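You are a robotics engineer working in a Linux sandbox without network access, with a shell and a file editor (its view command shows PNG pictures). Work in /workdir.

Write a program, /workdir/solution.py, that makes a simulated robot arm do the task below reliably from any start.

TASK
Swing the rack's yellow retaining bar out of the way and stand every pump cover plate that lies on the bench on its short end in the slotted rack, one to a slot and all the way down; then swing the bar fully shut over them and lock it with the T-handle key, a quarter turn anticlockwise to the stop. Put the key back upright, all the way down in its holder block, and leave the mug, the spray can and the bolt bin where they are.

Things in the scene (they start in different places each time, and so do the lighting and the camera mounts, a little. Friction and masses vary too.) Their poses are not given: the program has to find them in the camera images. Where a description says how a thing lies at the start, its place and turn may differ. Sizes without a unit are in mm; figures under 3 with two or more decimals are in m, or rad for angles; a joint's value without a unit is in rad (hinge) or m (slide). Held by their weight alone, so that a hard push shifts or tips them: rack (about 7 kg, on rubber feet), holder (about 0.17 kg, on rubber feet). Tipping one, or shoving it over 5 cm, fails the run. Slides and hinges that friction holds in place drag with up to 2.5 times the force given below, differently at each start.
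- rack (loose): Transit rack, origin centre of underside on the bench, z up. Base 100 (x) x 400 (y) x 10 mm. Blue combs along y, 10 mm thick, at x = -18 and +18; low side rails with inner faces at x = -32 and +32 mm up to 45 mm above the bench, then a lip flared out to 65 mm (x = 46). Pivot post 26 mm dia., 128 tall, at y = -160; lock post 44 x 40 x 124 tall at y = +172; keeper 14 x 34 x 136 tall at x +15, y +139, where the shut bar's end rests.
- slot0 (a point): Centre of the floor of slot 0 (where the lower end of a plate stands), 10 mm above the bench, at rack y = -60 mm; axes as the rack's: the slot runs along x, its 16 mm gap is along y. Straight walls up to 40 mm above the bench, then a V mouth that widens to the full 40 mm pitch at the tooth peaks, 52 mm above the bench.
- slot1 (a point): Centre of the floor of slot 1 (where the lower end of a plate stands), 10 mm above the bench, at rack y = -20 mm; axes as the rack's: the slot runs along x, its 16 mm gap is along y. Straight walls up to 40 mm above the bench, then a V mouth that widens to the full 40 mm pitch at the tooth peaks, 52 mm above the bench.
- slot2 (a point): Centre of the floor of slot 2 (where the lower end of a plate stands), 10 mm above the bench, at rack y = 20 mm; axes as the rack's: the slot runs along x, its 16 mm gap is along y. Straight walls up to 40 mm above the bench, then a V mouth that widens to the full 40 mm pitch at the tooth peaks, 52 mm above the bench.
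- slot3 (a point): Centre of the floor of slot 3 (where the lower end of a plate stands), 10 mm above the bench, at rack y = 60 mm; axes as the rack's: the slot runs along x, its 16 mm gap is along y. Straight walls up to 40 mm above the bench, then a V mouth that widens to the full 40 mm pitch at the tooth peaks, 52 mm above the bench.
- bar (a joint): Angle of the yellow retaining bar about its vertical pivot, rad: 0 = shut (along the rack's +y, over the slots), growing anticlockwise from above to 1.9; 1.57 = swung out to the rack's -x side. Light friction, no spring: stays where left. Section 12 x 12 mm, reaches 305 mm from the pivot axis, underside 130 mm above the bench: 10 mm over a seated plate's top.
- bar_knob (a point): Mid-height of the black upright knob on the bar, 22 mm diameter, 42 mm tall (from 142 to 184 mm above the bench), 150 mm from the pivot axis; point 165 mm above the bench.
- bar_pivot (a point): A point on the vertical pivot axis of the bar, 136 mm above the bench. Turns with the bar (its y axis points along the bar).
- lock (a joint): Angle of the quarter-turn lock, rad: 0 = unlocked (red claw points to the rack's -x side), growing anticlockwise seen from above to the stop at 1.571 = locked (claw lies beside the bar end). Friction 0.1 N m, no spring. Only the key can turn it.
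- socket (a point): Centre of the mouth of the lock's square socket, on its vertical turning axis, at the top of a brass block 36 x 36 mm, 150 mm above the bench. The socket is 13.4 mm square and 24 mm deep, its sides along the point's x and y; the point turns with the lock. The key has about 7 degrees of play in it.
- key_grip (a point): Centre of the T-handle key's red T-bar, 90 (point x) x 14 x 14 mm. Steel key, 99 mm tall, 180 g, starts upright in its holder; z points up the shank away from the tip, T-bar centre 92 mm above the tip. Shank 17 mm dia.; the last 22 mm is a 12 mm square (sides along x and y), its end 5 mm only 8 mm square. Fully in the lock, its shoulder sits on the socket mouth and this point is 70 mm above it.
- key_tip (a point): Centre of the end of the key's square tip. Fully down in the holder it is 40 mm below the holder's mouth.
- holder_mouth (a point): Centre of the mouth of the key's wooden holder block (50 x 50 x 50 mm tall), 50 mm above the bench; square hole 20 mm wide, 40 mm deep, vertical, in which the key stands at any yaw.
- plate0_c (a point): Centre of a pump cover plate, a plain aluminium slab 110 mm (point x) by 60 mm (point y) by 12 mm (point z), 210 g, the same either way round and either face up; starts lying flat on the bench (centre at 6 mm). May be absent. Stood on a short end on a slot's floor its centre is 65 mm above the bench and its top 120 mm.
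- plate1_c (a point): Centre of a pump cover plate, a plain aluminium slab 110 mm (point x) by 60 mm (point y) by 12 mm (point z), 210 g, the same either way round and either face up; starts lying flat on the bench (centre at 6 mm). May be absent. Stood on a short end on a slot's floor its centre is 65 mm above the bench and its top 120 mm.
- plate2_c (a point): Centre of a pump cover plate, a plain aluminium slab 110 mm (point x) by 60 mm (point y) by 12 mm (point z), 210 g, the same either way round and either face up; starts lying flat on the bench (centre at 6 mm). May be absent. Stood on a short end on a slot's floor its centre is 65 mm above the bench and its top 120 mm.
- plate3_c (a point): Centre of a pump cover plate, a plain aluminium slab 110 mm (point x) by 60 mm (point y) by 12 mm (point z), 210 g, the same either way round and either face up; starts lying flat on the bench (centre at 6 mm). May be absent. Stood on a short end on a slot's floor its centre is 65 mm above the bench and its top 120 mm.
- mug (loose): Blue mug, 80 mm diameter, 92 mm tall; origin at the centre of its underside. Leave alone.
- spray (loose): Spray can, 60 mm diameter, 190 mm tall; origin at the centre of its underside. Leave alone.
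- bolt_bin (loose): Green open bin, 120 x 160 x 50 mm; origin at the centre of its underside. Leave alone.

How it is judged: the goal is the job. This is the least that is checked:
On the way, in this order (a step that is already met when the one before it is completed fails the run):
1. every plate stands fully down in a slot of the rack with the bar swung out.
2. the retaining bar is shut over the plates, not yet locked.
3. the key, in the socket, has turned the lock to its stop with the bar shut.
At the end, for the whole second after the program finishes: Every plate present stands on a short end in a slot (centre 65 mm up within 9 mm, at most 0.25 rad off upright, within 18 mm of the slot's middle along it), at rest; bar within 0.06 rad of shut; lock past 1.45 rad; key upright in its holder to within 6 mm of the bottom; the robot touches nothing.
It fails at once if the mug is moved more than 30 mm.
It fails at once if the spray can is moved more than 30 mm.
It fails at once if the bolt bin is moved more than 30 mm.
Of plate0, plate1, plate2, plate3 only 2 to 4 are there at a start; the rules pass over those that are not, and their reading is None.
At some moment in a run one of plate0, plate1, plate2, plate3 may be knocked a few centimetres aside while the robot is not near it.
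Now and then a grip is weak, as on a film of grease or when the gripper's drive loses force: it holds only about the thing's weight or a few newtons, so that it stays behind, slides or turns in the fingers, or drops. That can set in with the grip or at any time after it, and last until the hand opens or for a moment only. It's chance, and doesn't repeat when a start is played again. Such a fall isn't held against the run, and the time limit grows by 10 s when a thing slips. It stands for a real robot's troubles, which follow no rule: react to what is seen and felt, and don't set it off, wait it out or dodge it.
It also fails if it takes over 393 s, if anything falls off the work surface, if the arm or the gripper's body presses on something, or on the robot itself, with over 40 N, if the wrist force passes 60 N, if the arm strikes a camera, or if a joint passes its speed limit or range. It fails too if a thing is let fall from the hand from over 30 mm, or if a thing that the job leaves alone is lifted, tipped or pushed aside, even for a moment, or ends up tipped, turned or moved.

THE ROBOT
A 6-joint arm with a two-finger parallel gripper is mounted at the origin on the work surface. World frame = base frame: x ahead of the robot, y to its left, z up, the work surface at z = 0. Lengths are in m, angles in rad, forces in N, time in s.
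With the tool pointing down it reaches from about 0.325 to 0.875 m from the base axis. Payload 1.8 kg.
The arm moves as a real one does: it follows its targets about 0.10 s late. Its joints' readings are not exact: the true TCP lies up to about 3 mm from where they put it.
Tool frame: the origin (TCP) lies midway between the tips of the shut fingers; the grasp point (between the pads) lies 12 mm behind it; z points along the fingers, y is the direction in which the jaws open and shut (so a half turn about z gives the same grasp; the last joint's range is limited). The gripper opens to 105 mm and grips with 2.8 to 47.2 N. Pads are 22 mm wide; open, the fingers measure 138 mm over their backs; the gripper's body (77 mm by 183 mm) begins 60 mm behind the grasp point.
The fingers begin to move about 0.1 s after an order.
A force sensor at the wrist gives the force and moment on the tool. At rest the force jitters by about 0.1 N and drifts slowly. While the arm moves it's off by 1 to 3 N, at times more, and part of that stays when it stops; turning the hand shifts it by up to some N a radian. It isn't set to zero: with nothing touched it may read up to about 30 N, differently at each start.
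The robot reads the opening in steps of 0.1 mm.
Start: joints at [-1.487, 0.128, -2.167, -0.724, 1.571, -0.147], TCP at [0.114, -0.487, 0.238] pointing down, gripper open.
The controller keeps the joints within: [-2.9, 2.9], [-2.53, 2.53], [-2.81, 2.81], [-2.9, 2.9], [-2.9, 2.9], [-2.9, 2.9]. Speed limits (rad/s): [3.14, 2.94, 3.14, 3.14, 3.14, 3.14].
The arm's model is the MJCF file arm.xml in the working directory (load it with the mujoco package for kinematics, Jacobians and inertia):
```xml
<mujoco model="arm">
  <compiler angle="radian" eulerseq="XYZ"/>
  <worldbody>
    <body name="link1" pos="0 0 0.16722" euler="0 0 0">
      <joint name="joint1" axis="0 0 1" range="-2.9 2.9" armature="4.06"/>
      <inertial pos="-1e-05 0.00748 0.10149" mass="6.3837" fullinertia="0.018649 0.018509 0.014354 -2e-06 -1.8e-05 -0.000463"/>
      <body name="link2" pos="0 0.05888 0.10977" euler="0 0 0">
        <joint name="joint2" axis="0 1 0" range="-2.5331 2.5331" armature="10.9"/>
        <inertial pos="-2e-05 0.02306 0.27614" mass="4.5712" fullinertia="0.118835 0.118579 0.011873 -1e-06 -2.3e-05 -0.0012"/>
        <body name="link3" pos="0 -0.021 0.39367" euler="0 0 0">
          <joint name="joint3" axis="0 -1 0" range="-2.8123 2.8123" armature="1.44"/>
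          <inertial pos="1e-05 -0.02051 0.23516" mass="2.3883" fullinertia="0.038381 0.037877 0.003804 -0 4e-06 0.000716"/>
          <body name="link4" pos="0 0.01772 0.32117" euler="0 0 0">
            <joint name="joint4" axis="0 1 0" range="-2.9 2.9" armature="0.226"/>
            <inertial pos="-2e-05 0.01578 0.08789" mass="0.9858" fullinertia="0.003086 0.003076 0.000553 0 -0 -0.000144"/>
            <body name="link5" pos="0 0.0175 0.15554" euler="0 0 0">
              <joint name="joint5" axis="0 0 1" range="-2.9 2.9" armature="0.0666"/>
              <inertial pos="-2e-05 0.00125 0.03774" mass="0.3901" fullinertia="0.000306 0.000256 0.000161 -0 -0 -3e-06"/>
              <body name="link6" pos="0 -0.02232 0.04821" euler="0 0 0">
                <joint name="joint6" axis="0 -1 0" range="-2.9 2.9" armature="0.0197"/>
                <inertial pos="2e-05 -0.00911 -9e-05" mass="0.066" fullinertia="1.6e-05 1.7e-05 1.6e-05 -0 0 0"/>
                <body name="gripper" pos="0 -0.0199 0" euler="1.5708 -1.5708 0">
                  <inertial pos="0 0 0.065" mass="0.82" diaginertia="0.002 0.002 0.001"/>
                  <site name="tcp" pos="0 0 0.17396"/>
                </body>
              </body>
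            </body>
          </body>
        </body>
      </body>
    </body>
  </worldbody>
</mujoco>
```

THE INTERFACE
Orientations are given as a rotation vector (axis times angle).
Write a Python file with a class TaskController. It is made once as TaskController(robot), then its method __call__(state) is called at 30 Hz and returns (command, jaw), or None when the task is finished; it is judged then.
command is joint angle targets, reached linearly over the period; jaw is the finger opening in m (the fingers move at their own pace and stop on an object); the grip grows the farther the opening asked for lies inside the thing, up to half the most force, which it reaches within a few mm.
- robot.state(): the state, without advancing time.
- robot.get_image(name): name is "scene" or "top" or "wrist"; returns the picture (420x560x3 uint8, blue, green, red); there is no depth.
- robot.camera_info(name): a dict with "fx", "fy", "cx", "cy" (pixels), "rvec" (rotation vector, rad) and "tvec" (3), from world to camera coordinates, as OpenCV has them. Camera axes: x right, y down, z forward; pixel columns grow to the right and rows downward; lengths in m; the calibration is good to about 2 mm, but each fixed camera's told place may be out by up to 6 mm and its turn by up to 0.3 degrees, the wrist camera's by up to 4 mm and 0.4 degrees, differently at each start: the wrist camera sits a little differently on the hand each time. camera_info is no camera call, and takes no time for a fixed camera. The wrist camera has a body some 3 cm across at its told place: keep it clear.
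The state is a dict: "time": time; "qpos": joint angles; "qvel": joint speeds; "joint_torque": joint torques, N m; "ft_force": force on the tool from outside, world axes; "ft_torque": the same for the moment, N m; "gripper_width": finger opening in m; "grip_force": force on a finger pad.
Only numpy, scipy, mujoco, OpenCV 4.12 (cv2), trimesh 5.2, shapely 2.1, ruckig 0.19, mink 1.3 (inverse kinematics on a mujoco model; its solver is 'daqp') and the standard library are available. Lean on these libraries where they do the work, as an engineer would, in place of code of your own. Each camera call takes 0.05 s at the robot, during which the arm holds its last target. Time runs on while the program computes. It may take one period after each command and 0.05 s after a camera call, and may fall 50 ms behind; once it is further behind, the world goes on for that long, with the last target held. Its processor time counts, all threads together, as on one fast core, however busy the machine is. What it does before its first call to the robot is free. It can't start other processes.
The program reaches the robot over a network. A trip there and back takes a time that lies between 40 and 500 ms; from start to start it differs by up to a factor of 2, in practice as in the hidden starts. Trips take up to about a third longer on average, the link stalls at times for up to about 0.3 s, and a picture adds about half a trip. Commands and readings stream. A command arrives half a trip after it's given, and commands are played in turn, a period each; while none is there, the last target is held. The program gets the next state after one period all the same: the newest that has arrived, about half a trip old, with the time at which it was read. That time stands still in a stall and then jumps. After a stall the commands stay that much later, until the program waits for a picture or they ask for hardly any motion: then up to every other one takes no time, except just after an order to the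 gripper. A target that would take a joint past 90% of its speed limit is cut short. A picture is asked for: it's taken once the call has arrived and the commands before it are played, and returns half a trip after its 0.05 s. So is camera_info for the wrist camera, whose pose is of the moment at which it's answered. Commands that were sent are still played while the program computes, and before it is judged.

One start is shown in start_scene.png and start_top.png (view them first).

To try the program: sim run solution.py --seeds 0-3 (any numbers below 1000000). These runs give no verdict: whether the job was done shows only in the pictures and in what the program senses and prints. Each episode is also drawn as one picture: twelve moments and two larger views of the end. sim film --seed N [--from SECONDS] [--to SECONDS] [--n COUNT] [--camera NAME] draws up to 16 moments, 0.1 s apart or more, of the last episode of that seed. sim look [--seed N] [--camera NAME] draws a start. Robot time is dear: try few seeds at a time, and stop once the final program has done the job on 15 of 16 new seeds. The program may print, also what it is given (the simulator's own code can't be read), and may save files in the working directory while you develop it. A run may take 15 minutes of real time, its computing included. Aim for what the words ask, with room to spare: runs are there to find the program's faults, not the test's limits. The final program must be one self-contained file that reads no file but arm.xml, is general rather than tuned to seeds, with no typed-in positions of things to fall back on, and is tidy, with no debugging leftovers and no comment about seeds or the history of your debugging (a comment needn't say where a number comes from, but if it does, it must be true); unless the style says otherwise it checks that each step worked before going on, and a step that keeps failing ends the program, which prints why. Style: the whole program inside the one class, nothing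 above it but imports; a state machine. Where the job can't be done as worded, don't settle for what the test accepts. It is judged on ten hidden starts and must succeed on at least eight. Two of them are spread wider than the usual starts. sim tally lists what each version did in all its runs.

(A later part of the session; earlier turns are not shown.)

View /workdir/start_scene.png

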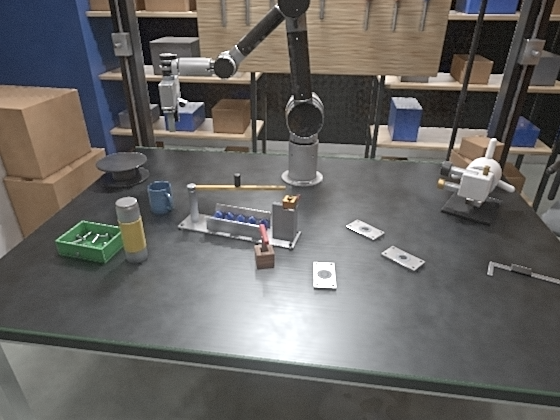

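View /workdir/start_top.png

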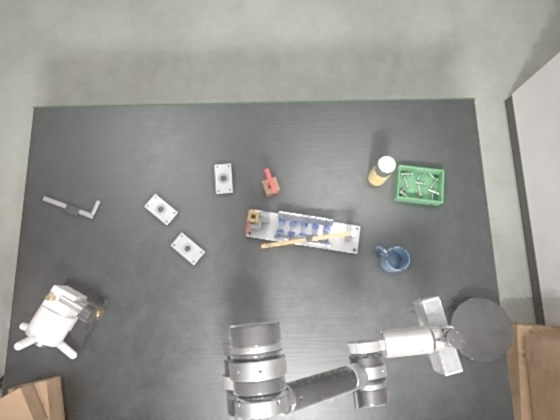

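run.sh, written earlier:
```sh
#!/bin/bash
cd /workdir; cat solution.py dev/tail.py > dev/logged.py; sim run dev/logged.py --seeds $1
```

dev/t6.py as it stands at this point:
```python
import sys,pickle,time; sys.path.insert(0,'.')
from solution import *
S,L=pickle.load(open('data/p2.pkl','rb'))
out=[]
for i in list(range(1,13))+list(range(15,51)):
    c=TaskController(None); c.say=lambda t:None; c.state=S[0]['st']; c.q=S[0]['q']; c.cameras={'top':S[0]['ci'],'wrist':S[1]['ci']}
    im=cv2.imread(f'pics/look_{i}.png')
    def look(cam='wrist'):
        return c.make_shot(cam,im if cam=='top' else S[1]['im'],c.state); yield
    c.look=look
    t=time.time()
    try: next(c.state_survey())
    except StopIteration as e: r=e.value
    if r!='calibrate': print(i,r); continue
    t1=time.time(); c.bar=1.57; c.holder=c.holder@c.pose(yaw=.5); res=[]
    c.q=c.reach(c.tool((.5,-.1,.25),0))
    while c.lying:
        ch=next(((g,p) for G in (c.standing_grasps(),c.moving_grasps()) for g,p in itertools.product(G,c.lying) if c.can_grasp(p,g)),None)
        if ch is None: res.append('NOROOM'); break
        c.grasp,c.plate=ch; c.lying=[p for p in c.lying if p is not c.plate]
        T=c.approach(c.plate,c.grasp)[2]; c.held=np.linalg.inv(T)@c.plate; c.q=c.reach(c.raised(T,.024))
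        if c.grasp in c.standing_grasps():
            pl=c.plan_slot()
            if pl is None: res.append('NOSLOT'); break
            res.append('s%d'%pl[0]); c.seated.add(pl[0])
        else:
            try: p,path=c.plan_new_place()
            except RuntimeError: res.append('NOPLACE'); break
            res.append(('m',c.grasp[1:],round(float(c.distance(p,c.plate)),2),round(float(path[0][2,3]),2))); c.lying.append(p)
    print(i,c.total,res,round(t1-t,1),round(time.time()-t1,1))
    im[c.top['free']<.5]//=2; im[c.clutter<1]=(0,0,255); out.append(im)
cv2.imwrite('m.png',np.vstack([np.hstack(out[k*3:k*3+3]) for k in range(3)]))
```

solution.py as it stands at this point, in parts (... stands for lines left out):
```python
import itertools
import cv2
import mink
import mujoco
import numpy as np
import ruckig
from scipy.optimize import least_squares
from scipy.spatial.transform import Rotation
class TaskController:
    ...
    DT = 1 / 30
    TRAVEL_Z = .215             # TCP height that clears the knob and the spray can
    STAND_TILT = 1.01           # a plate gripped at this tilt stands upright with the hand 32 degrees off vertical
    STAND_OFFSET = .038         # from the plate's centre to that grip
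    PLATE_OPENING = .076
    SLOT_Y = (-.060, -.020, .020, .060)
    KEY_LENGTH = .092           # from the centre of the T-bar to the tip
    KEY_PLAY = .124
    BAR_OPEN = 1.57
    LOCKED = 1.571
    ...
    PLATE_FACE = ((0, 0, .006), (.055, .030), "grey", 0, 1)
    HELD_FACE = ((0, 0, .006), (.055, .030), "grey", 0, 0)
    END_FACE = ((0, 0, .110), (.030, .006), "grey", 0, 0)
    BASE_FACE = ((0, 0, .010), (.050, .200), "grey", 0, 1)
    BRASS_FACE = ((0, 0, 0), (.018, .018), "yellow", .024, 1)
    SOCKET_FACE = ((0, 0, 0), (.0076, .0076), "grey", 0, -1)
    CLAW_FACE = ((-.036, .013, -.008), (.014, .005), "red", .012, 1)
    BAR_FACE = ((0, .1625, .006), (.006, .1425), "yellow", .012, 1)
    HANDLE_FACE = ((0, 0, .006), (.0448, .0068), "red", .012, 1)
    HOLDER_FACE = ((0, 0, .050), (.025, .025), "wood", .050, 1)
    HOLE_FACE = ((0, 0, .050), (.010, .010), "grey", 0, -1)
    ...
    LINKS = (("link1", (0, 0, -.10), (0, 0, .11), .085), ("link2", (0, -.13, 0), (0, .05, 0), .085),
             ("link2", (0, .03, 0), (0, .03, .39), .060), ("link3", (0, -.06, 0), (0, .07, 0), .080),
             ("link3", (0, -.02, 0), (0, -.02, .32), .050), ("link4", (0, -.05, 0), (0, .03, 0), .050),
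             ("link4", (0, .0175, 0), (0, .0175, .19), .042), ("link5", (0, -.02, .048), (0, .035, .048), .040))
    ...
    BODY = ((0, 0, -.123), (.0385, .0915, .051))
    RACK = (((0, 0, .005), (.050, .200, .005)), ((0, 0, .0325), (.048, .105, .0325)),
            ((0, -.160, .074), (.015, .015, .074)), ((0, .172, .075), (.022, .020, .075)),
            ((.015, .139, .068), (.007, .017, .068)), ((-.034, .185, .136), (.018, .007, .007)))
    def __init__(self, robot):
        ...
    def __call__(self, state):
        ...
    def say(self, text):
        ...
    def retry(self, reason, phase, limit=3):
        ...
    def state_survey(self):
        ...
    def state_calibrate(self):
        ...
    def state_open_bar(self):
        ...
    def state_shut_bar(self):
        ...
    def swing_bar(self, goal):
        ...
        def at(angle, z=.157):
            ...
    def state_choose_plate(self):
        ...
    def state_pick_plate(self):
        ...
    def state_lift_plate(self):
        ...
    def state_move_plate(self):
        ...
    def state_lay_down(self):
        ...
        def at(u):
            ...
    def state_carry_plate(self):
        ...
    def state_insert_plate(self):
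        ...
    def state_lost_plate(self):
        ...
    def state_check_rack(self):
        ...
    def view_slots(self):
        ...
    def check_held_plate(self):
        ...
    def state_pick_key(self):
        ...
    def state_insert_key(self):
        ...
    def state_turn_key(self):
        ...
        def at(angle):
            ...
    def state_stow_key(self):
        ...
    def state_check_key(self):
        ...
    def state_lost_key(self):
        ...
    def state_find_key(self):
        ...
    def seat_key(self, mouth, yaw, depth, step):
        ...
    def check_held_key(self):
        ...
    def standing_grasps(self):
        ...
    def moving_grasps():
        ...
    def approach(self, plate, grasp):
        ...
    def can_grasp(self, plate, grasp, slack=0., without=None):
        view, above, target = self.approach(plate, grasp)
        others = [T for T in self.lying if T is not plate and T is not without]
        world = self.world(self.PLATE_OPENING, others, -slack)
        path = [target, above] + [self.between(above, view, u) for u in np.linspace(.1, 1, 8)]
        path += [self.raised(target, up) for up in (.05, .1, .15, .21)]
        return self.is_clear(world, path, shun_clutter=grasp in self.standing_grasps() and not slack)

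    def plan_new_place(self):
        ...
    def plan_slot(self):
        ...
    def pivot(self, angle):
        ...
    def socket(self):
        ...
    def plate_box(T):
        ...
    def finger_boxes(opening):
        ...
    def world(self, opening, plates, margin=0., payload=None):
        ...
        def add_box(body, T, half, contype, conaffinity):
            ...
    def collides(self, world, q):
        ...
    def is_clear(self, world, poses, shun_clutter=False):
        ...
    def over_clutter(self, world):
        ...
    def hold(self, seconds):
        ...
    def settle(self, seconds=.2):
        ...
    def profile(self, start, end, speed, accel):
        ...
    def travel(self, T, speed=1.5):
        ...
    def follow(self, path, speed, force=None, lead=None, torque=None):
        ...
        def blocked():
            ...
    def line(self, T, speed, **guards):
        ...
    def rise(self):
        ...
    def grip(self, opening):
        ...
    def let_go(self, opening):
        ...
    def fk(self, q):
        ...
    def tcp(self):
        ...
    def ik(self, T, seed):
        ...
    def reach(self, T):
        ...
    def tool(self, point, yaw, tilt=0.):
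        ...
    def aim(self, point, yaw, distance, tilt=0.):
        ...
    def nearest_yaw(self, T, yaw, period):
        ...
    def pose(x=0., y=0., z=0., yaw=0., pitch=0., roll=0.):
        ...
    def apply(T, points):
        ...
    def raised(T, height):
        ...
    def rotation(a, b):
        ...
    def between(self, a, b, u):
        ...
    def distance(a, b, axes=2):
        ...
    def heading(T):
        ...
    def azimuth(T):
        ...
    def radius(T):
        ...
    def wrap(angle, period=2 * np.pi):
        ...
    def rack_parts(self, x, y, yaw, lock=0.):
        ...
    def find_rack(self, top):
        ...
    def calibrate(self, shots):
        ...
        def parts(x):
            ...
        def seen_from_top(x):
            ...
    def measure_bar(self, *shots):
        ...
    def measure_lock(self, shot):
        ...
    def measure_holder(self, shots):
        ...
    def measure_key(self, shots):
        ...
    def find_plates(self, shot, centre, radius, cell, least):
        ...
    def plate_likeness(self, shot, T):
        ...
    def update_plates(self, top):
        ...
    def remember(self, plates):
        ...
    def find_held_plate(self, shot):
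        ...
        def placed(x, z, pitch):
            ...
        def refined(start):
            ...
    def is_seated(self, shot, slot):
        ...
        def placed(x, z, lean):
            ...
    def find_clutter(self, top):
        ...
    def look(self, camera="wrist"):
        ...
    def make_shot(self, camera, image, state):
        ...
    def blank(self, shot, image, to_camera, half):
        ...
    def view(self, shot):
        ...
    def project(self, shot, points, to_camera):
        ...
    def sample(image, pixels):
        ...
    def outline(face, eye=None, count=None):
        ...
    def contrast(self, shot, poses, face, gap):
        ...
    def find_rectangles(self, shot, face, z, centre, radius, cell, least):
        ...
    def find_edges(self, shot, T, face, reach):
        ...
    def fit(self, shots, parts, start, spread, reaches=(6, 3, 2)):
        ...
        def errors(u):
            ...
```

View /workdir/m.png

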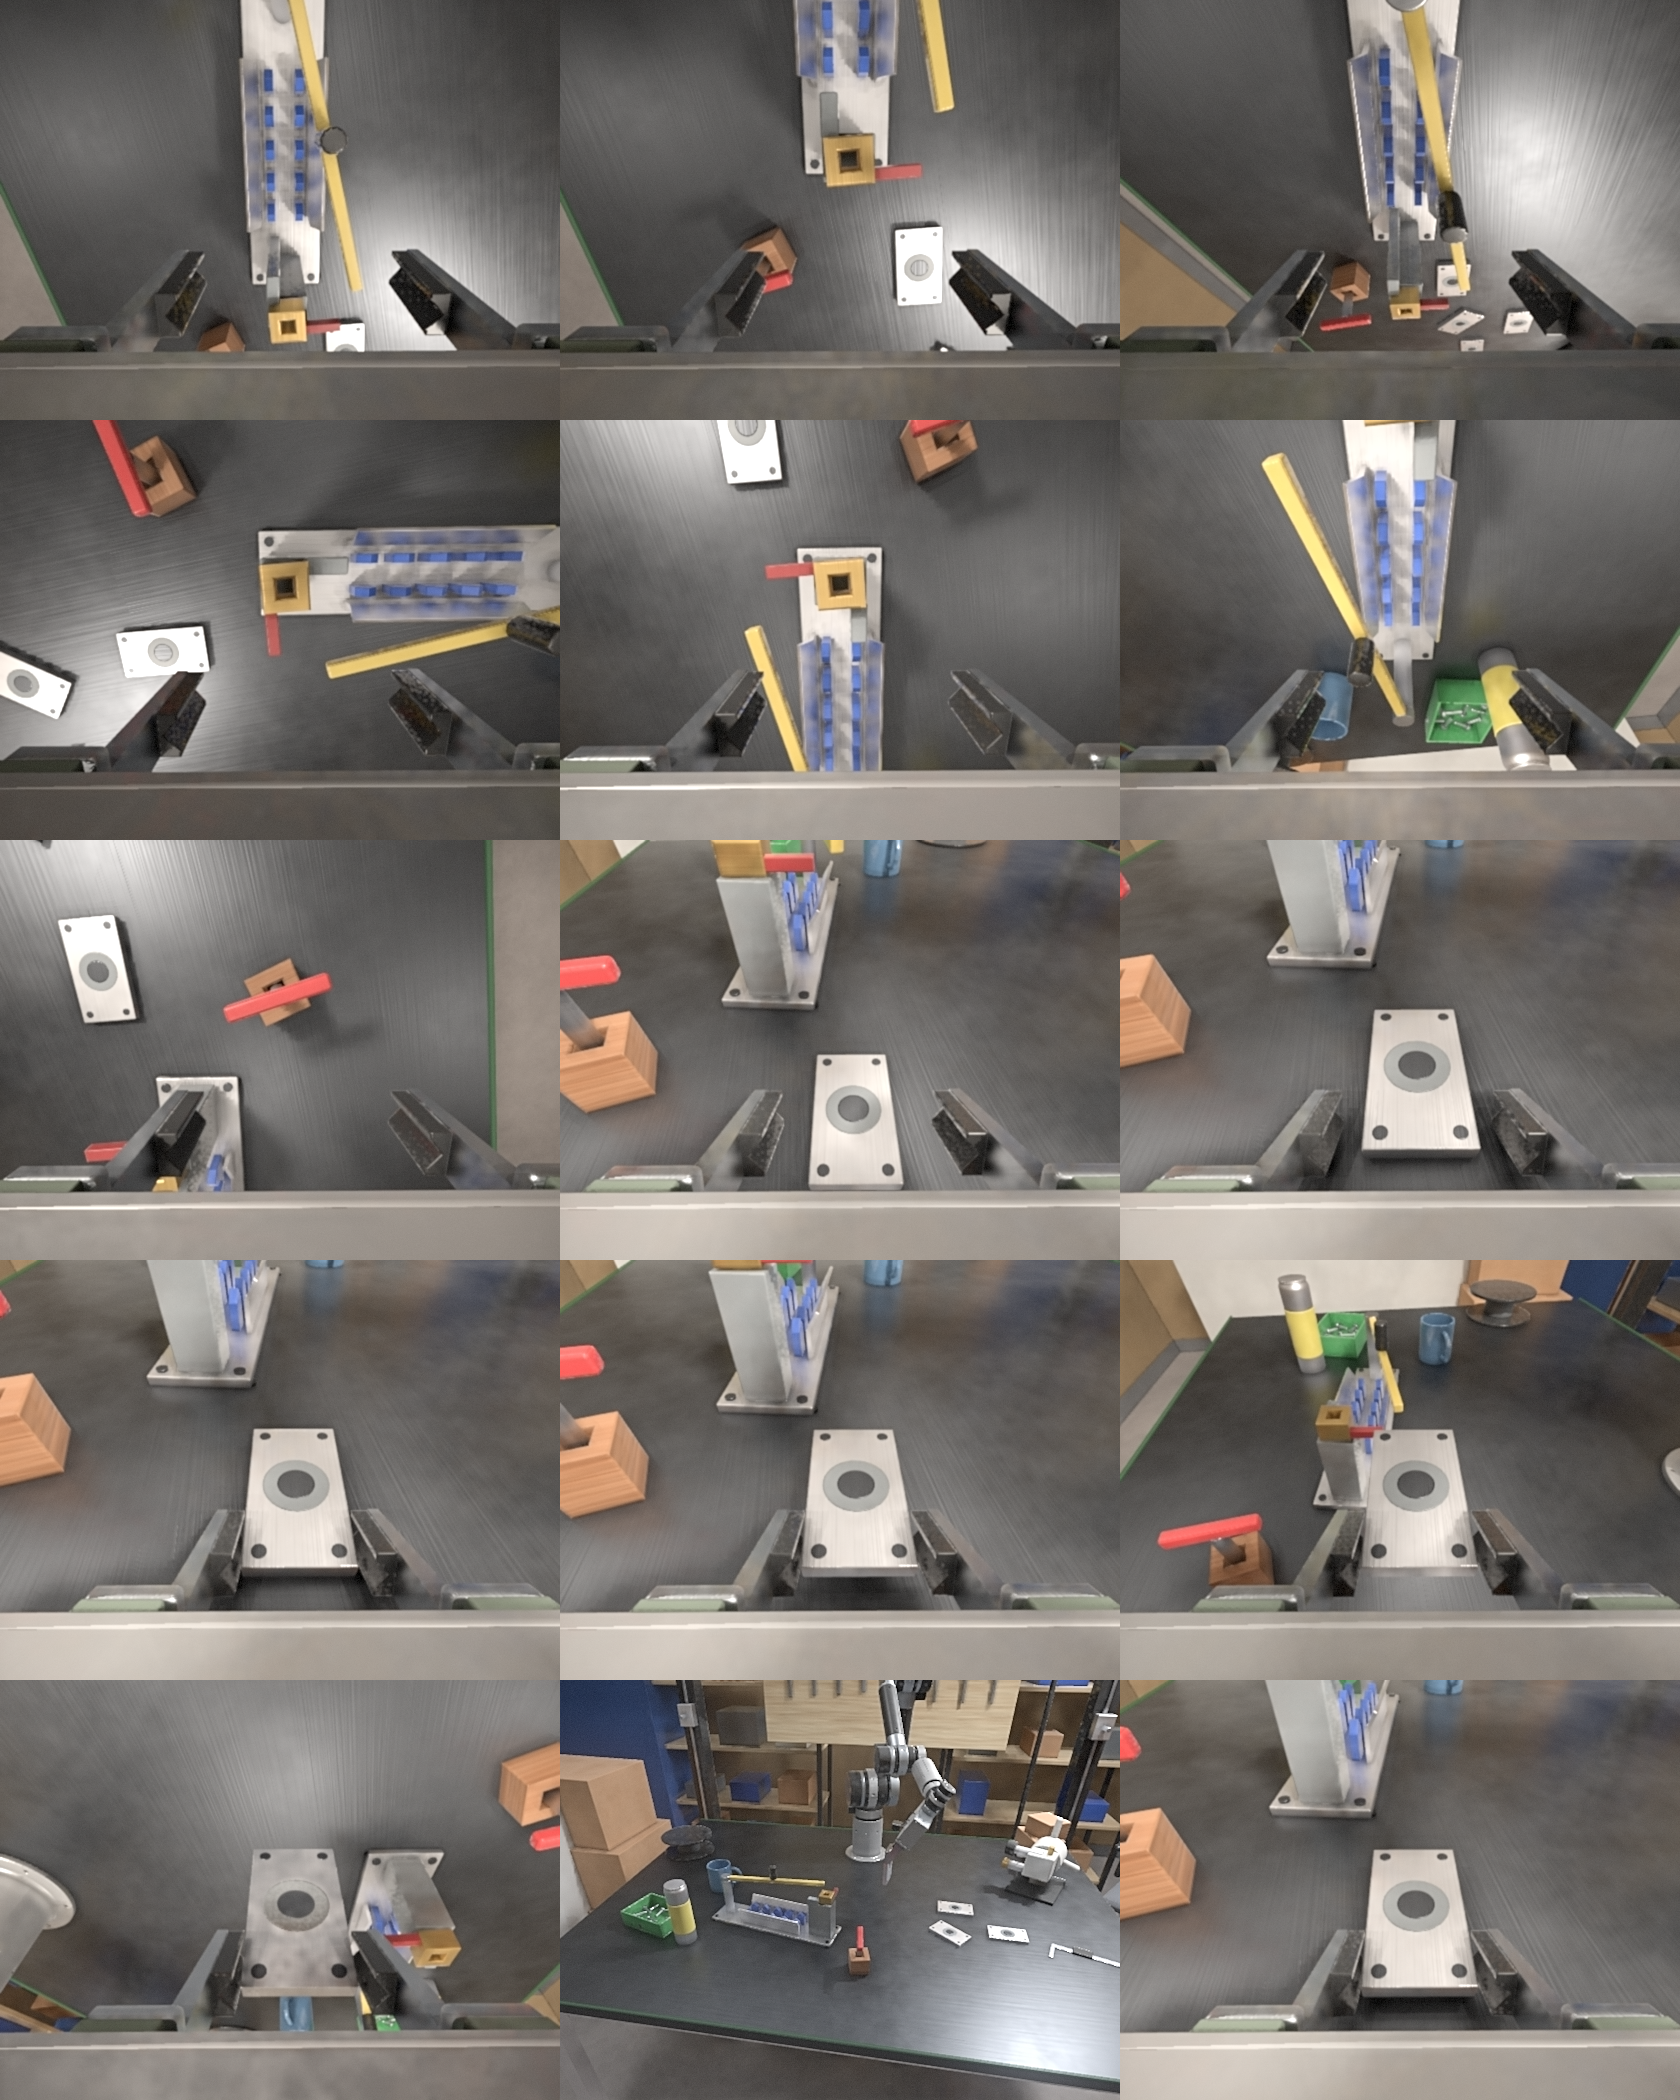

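```bash
cd /workdir; kill -- -$(cat /tmp/bash_jobs.1000/67ddf00a192c/pid); sed -i 's/standing_grasps() and not slack)/standing_grasps() and slack <= 0)/' solution.py; sed -i 's/while c.lying:/while c.lying and len(res)<9:/' dev/t6.py; OMP_NUM_THREADS=1 timeout 500 python -u dev/t6.py
```

View /workdir/m.png

```text
1 4 ['s0', 's3', ('m', (0, 0), 0.0, 0.03), 's1', ('m', (0, 0), 0.11, 0.03), 's2'] 1.2 0.5
2 3 [('m', (0, 0), 0.32, 0.03), 's3', ('m', (0, 0), 0.01, 0.03), 's0', ('m', (0, 0), 0.01, 0.03), 's1'] 1.0 0.7
3 4 ['s0', 's1', ('m', (0, 0), 0.03, 0.03), 's3', ('m', (0.04, 0.7), 0.12, 0.13), 's2'] 0.7 0.5
4 4 ['s3', ('m', (0, 0), 0.13, 0.03), 's0', ('m', (0, 0), 0.12, 0.03), 's1', ('m', (0, 0), 0.01, 0.03), 's2'] 0.7 0.5
5 3 [('m', (0, 0), 0.07, 0.03), 's3', ('m', (0, 0), 0.14, 0.03), 's0', ('m', (0, 0), 0.05, 0.03), 's1'] 1.0 0.5
6 2 [('m', (0, 0), 0.08, 0.03), 's0', ('m', (0, 0), 0.06, 0.03), 's3'] 1.0 0.4
7 3 [('m', (0, 0), 0.07, 0.03), 's3', ('m', (0, 0), 0.16, 0.03), 's2', ('m', (0, 0), 0.12, 0.03), 's0'] 1.0 1.0
8 3 ['s0', 's3', ('m', (0, 0), 0.12, 0.03), 's1'] 1.0 0.2
9 3 ['s0', 's3', ('m', (0, 0), 0.04, 0.03), 's2'] 0.7 0.2
10 2 [('m', (0, 0), 0.06, 0.03), 's0', ('m', (0, 0), 0.08, 0.03), 's1'] 0.7 0.3
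11 4 ['s0', ('m', (0, 0), 0.12, 0.03), 's3', ('m', (0, 0), 0.27, 0.03), 's2', ('m', (0, 0), 0.0, 0.03), 's1'] 1.4 1.2
12 4 ['s0', ('m', (0, 0), 0.05, 0.03), 's1', ('m', (0, 0), 0.05, 0.03), 's3', ('m', (0.04, 0), 0.05, 0.03), 's2'] 1.3 0.7
15 2 [('m', (0, 0), 0.11, 0.03), 's0', ('m', (0, 0), 0.02, 0.03), 's1'] 1.3 0.4
16 2 ['s0', ('m', (0, 0), 0.02, 0.03), 's3'] 1.3 0.2
17 4 ['s0', ('m', (0, 0), 0.01, 0.03), 's3', ('m', (0, 0), 0.01, 0.03), 's1', ('m', (0, 0), 0.13, 0.03), 's2'] 1.0 0.4
18 2 [('m', (0, 0), 0.02, 0.03), 's3', ('m', (0, 0), 0.11, 0.03), 's0'] 0.6 0.2
19 4 ['s0', ('m', (0, 0), 0.12, 0.03), 's3', ('m', (0, 0), 0.0, 0.03), 's1', ('m', (0, 0), 0.03, 0.03), 's2'] 0.7 0.9
20 4 ['s0', 's3', 's2', ('m', (0, 0), 0.02, 0.03), 's1'] 1.0 0.2
21 3 [('m', (0, 0), 0.3, 0.03), 's3', ('m', (0, 0), 0.08, 0.03), 's2', ('m', (0, 0), 0.07, 0.03), 's0'] 0.9 1.0
22 3 ['s0', 's3', 's2'] 0.9 0.1
23 2 [('m', (0, 0), 0.02, 0.03), 's3', ('m', (0, 0), 0.02, 0.03), 's0'] 0.9 0.3
24 2 ['s0', 's3'] 1.1 0.1
25 3 [('m', (0, 0), 0.03, 0.03), 's3', ('m', (0, 0), 0.11, 0.03), 's0', ('m', (0, 0), 0.11, 0.03), 's2'] 1.5 0.4
26 4 ['s3', 's2', ('m', (0, 0), 0.12, 0.03), 's1', ('m', (0, 0), 0.01, 0.03), 's0'] 0.6 0.6
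27 3 [('m', (0, 0), 0.07, 0.03), 's3', ('m', (0, 0), 0.02, 0.03), 's0', ('m', (0, 0), 0.11, 0.03), 's1'] 1.0 0.5
28 4 ['s0', 's1', 's2', ('m', (0, 0), 0.02, 0.03), 's3'] 0.6 0.3
29 2 ['s0', ('m', (0, 0), 0.06, 0.03), 's3'] 1.1 0.2
30 4 ['s0', ('m', (0, 0), 0.22, 0.03), 's3', ('m', (0, 0), 0.06, 0.03), 's2', ('m', (0, 0), 0.15, 0.03), 's1'] 1.3 0.6
31 4 [('m', (0, 0), 0.24, 0.03), 's3', ('m', (0, 0), 0.02, 0.03), 's2', ('m', (0, 0), 0.12, 0.03), 's0', ('m', (0, 0), 0.01, 0.03), 's1'] 0.6 0.7
32 2 [('m', (0, 0), 0.08, 0.03), 's1', ('m', (0, 0), 0.15, 0.03), 's0'] 0.8 0.7
33 2 [('m', (0, 0), 0.03, 0.03), 's3', ('m', (0, 0), 0.02, 0.03), 's2'] 0.7 0.2
34 4 [('m', (0, 0), 0.0, 0.03), 's3', ('m', (0, 0), 0.09, 0.03), 's2', ('m', (0, 0), 0.12, 0.03), 's0', ('m', (0, 0), 0.05, 0.03), 's1'] 0.9 0.7
35 2 [('m', (0, 0), 0.15, 0.13), 's3', ('m', (0, 0), 0.09, 0.03), 's0'] 0.7 0.3
36 3 [('m', (0, 0), 0.23, 0.03), 's0', ('m', (0, 0), 0.09, 0.03), 's1', ('m', (0, 0), 0.01, 0.03), 's3'] 0.9 0.5
37 2 ['s3', ('m', (0, 0), 0.04, 0.03), 's0'] 0.6 0.1
38 2 [('m', (0, 0), 0.06, 0.03), 's0', ('m', (0, 0), 0.03, 0.03), 's1'] 0.7 0.3
39 2 [('m', (0, 0), 0.07, 0.03), 's3', ('m', (0, 0), 0.05, 0.03), 's2'] 0.7 0.4
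40 2 [('m', (0, 0), 0.03, 0.03), 's3', ('m', (0, 0), 0.07, 0.03), 's0'] 0.9 0.3
41 2 ['s0', 's3'] 1.1 0.1
42 3 [('m', (0, 0), 0.18, 0.03), 's0', ('m', (0, 0), 0.07, 0.03), 's1', ('m', (-0.04, -0.35), 0.14, 0.22), 's3'] 1.0 1.2
43 2 [('m', (0, 0), 0.11, 0.03), 's0', 'NOPLACE'] 1.2 3.6
44 2 [('m', (0, 0), 0.02, 0.03), 's3', ('m', (0, 0), 0.25, 0.13), 's2'] 0.9 0.3
45 4 [('m', (0, 0), 0.07, 0.03), 's3', ('m', (0, 0), 0.23, 0.03), 's2', ('m', (0, 0), 0.09, 0.03), 's0', ('m', (0, 0), 0.14, 0.03), 's1'] 1.0 1.4
46 3 [('m', (0, 0), 0.17, 0.03), 's0', ('m', (0, 0), 0.1, 0.03), 's1', ('m', (0, 0), 0.01, 0.03), 's3'] 1.3 0.7
47 4 [('m', (0, 0), 0.1, 0.03), 's0', ('m', (0, 0), 0.05, 0.03), 's1', ('m', (0, 0), 0.0, 0.03), 's2', ('m', (0, 0), 0.02, 0.03), 's3'] 1.0 0.7
48 2 ['s0', ('m', (0, 0), 0.01, 0.03), 's3'] 0.9 0.2
49 4 [('m', (0, 0), 0.01, 0.03), 's3', ('m', (0, 0), 0.05, 0.03), 's2', ('m', (0, 0), 0.08, 0.03), 's0', ('m', (0, 0), 0.14, 0.03), 's1'] 1.0 0.6
50 4 [('m', (0, 0), 0.0, 0.03), 's0', ('m', (0, 0), 0.06, 0.03), 's1', ('m', (0, 0), 0.1, 0.03), 's2', ('m', (-0.04, 0), 0.14, 0.13), 's3'] 0.7 0.7
```

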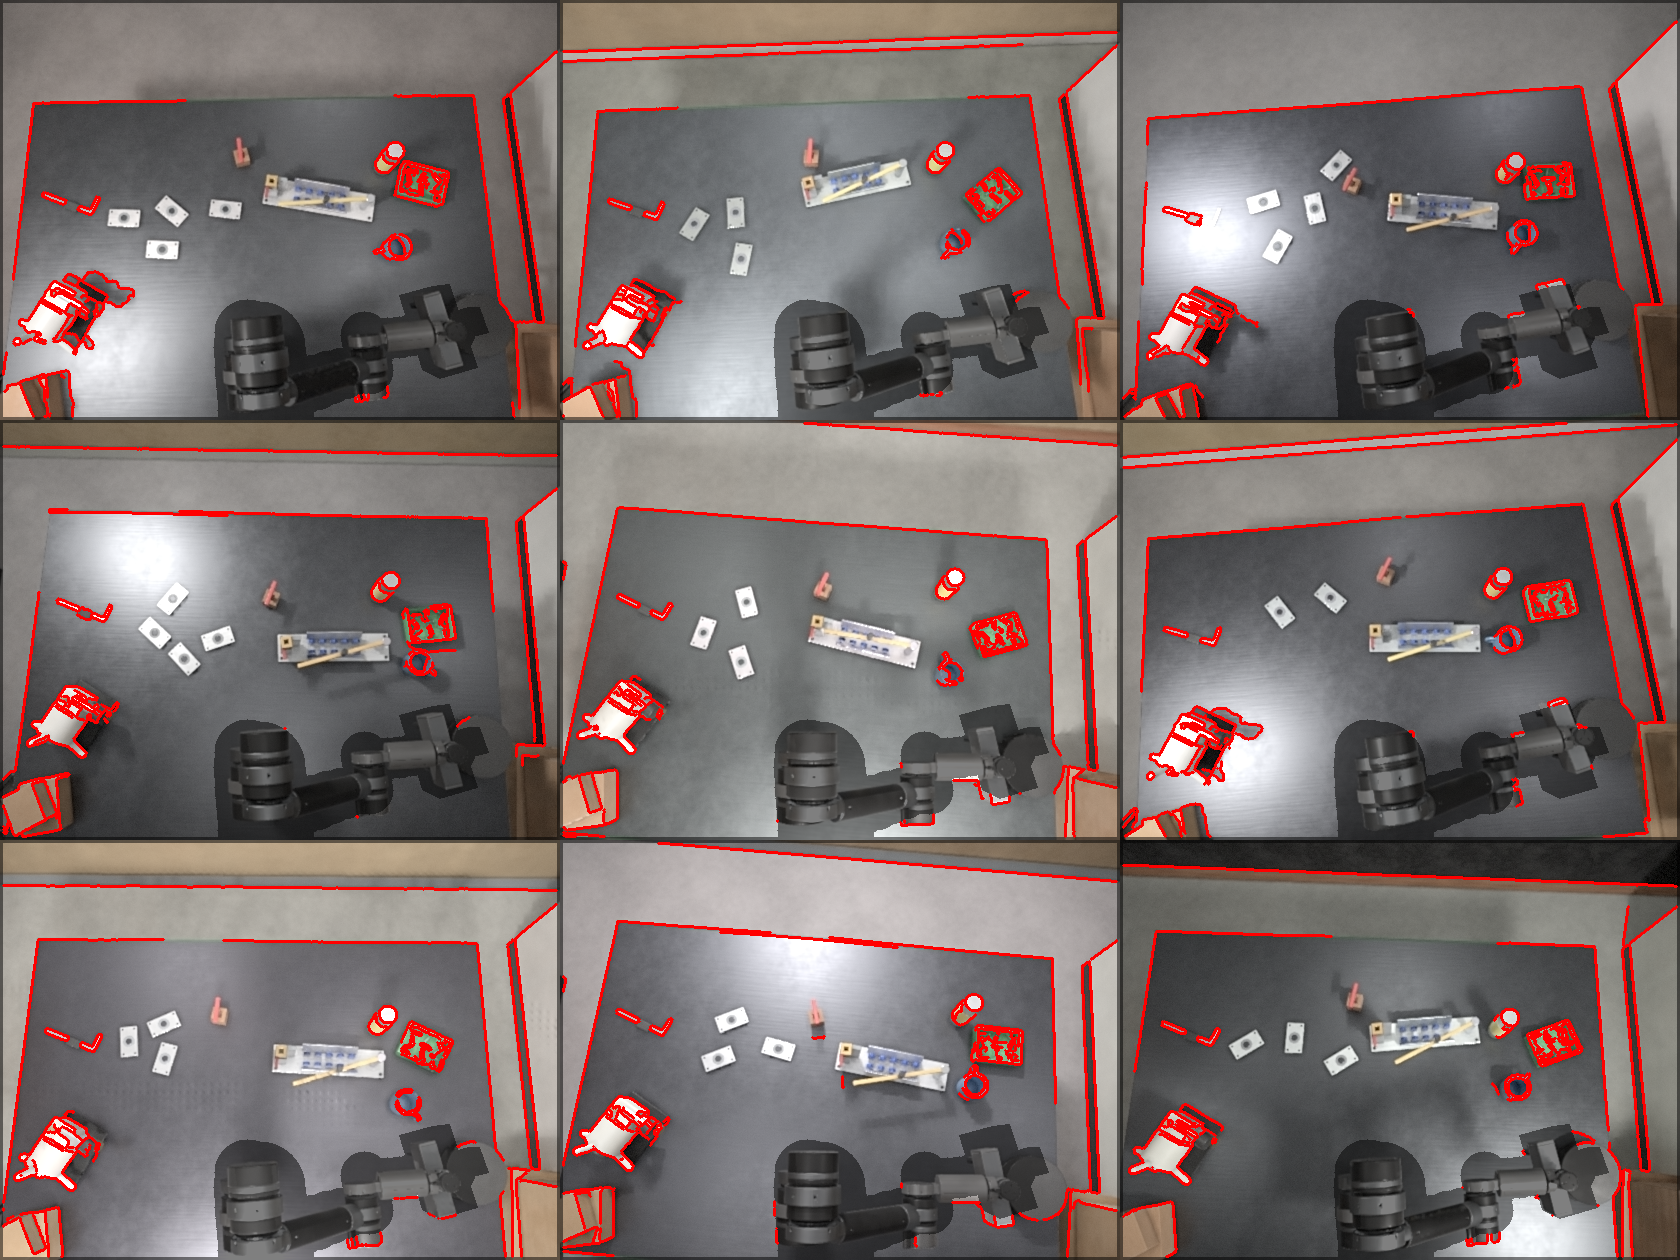

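```bash
cd /workdir; time dev/run.sh 0
```

```text
seed 0: ran (42.62 s, 2.48 s of it while the program computed)
  peaks (forces smoothed over 0.04 s; joint_speed as a share of its limit): {'wrist_N': 3.28, 'joint_speed': 0.48}
  printed:
    id 14867_1467
    [  0.9 s] bar 0.231 0.59 [0.86]
    [  0.9 s] plates [([0.518, 0.3], 0.86), ([0.52, 0.106], 1.44), ([0.497, 0.47], 1.51), ([0.38, 0.329], 1.51)]
    [  0.9 s] calibrate
    [ 16.0 s] calib [ -3.3  -1.5  -0.4   3.2   5.4   1.5  -0.   -8.3 -18.8 -11.8  -5.4   0.1] [0.58 0.91 0.93 0.7  0.87 0.99 0.   1.  ] lock 0.071 rack [ 0.543 -0.233 -0.189] key [0.6996 0.0465 0.102  0.117 ]
    [ 16.0 s] holder [-0.25 -0.24] [0.77 0.37]
    [ 16.0 s] bar 0.238 4.85 [0.6]
    [ 16.0 s] open_bar
    [ 28.4 s] bar 1.573 0.85 [0.22]
    [ 28.4 s] choose_plate
    [ 28.9 s] plates [([0.507, 0.297], 0.87), ([0.369, 0.325], 1.51), ([0.51, 0.105], 1.44), ([0.485, 0.465], 1.52)]
    [ 28.9 s] pick_plate
    [ 32.6 s] a close look ruled out the grasp
    [ 32.6 s] choose_plate
    [ 32.9 s] plates [([0.51, 0.105], 1.44), ([0.369, 0.325], 1.51), ([0.485, 0.465], 1.52), ([0.507, 0.297], 0.87)]
    [ 32.9 s] pick_plate
    [ 34.0 s] a close look ruled out the grasp
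    [ 34.0 s] choose_plate
    [ 34.3 s] plates [([0.51, 0.105], 1.44), ([0.369, 0.325], 1.51), ([0.485, 0.465], 1.52), ([0.507, 0.297], 0.87)]
    [ 34.3 s] pick_plate
    [ 35.3 s] a close look ruled out the grasp
    [ 35.3 s] choose_plate
    [ 35.6 s] plates [([0.51, 0.105], 1.44), ([0.369, 0.325], 1.51), ([0.485, 0.465], 1.52), ([0.507, 0.297], 0.87)]
    [ 35.6 s] pick_plate
    [ 36.5 s] a close look ruled out the grasp
    [ 36.5 s] choose_plate
    [ 36.8 s] plates [([0.51, 0.105], 1.44), ([0.369, 0.325], 1.51), ([0.485, 0.465], 1.52), ([0.507, 0.297], 0.87)]
    [ 36.8 s] pick_plate
    [ 38.4 s] a close look ruled out the grasp
    [ 38.4 s] choose_plate
    [ 38.8 s] plates [([0.51, 0.105], 1.44), ([0.369, 0.325], 1.51), ([0.485, 0.465], 1.52), ([0.507, 0.297], 0.87)]
    [ 38.8 s] pick_plate
    [ 39.8 s] a close look ruled out the grasp
    [ 39.8 s] choose_plate
    [ 40.1 s] plates [([0.51, 0.105], 1.44), ([0.369, 0.325], 1.51), ([0.485, 0.465], 1.52), ([0.507, 0.297], 0.87)]
    [ 40.1 s] pick_plate
    [ 41.2 s] giving up in pick_plate: a close look ruled out the grasp, 7 times
    id 14867_1467 trip 0.27
seed 0 drawn, picture: /workdir/pics/film_3_0.png
1 run

real	0m43.560s
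user	0m0.045s
sys	0m0.010s
```

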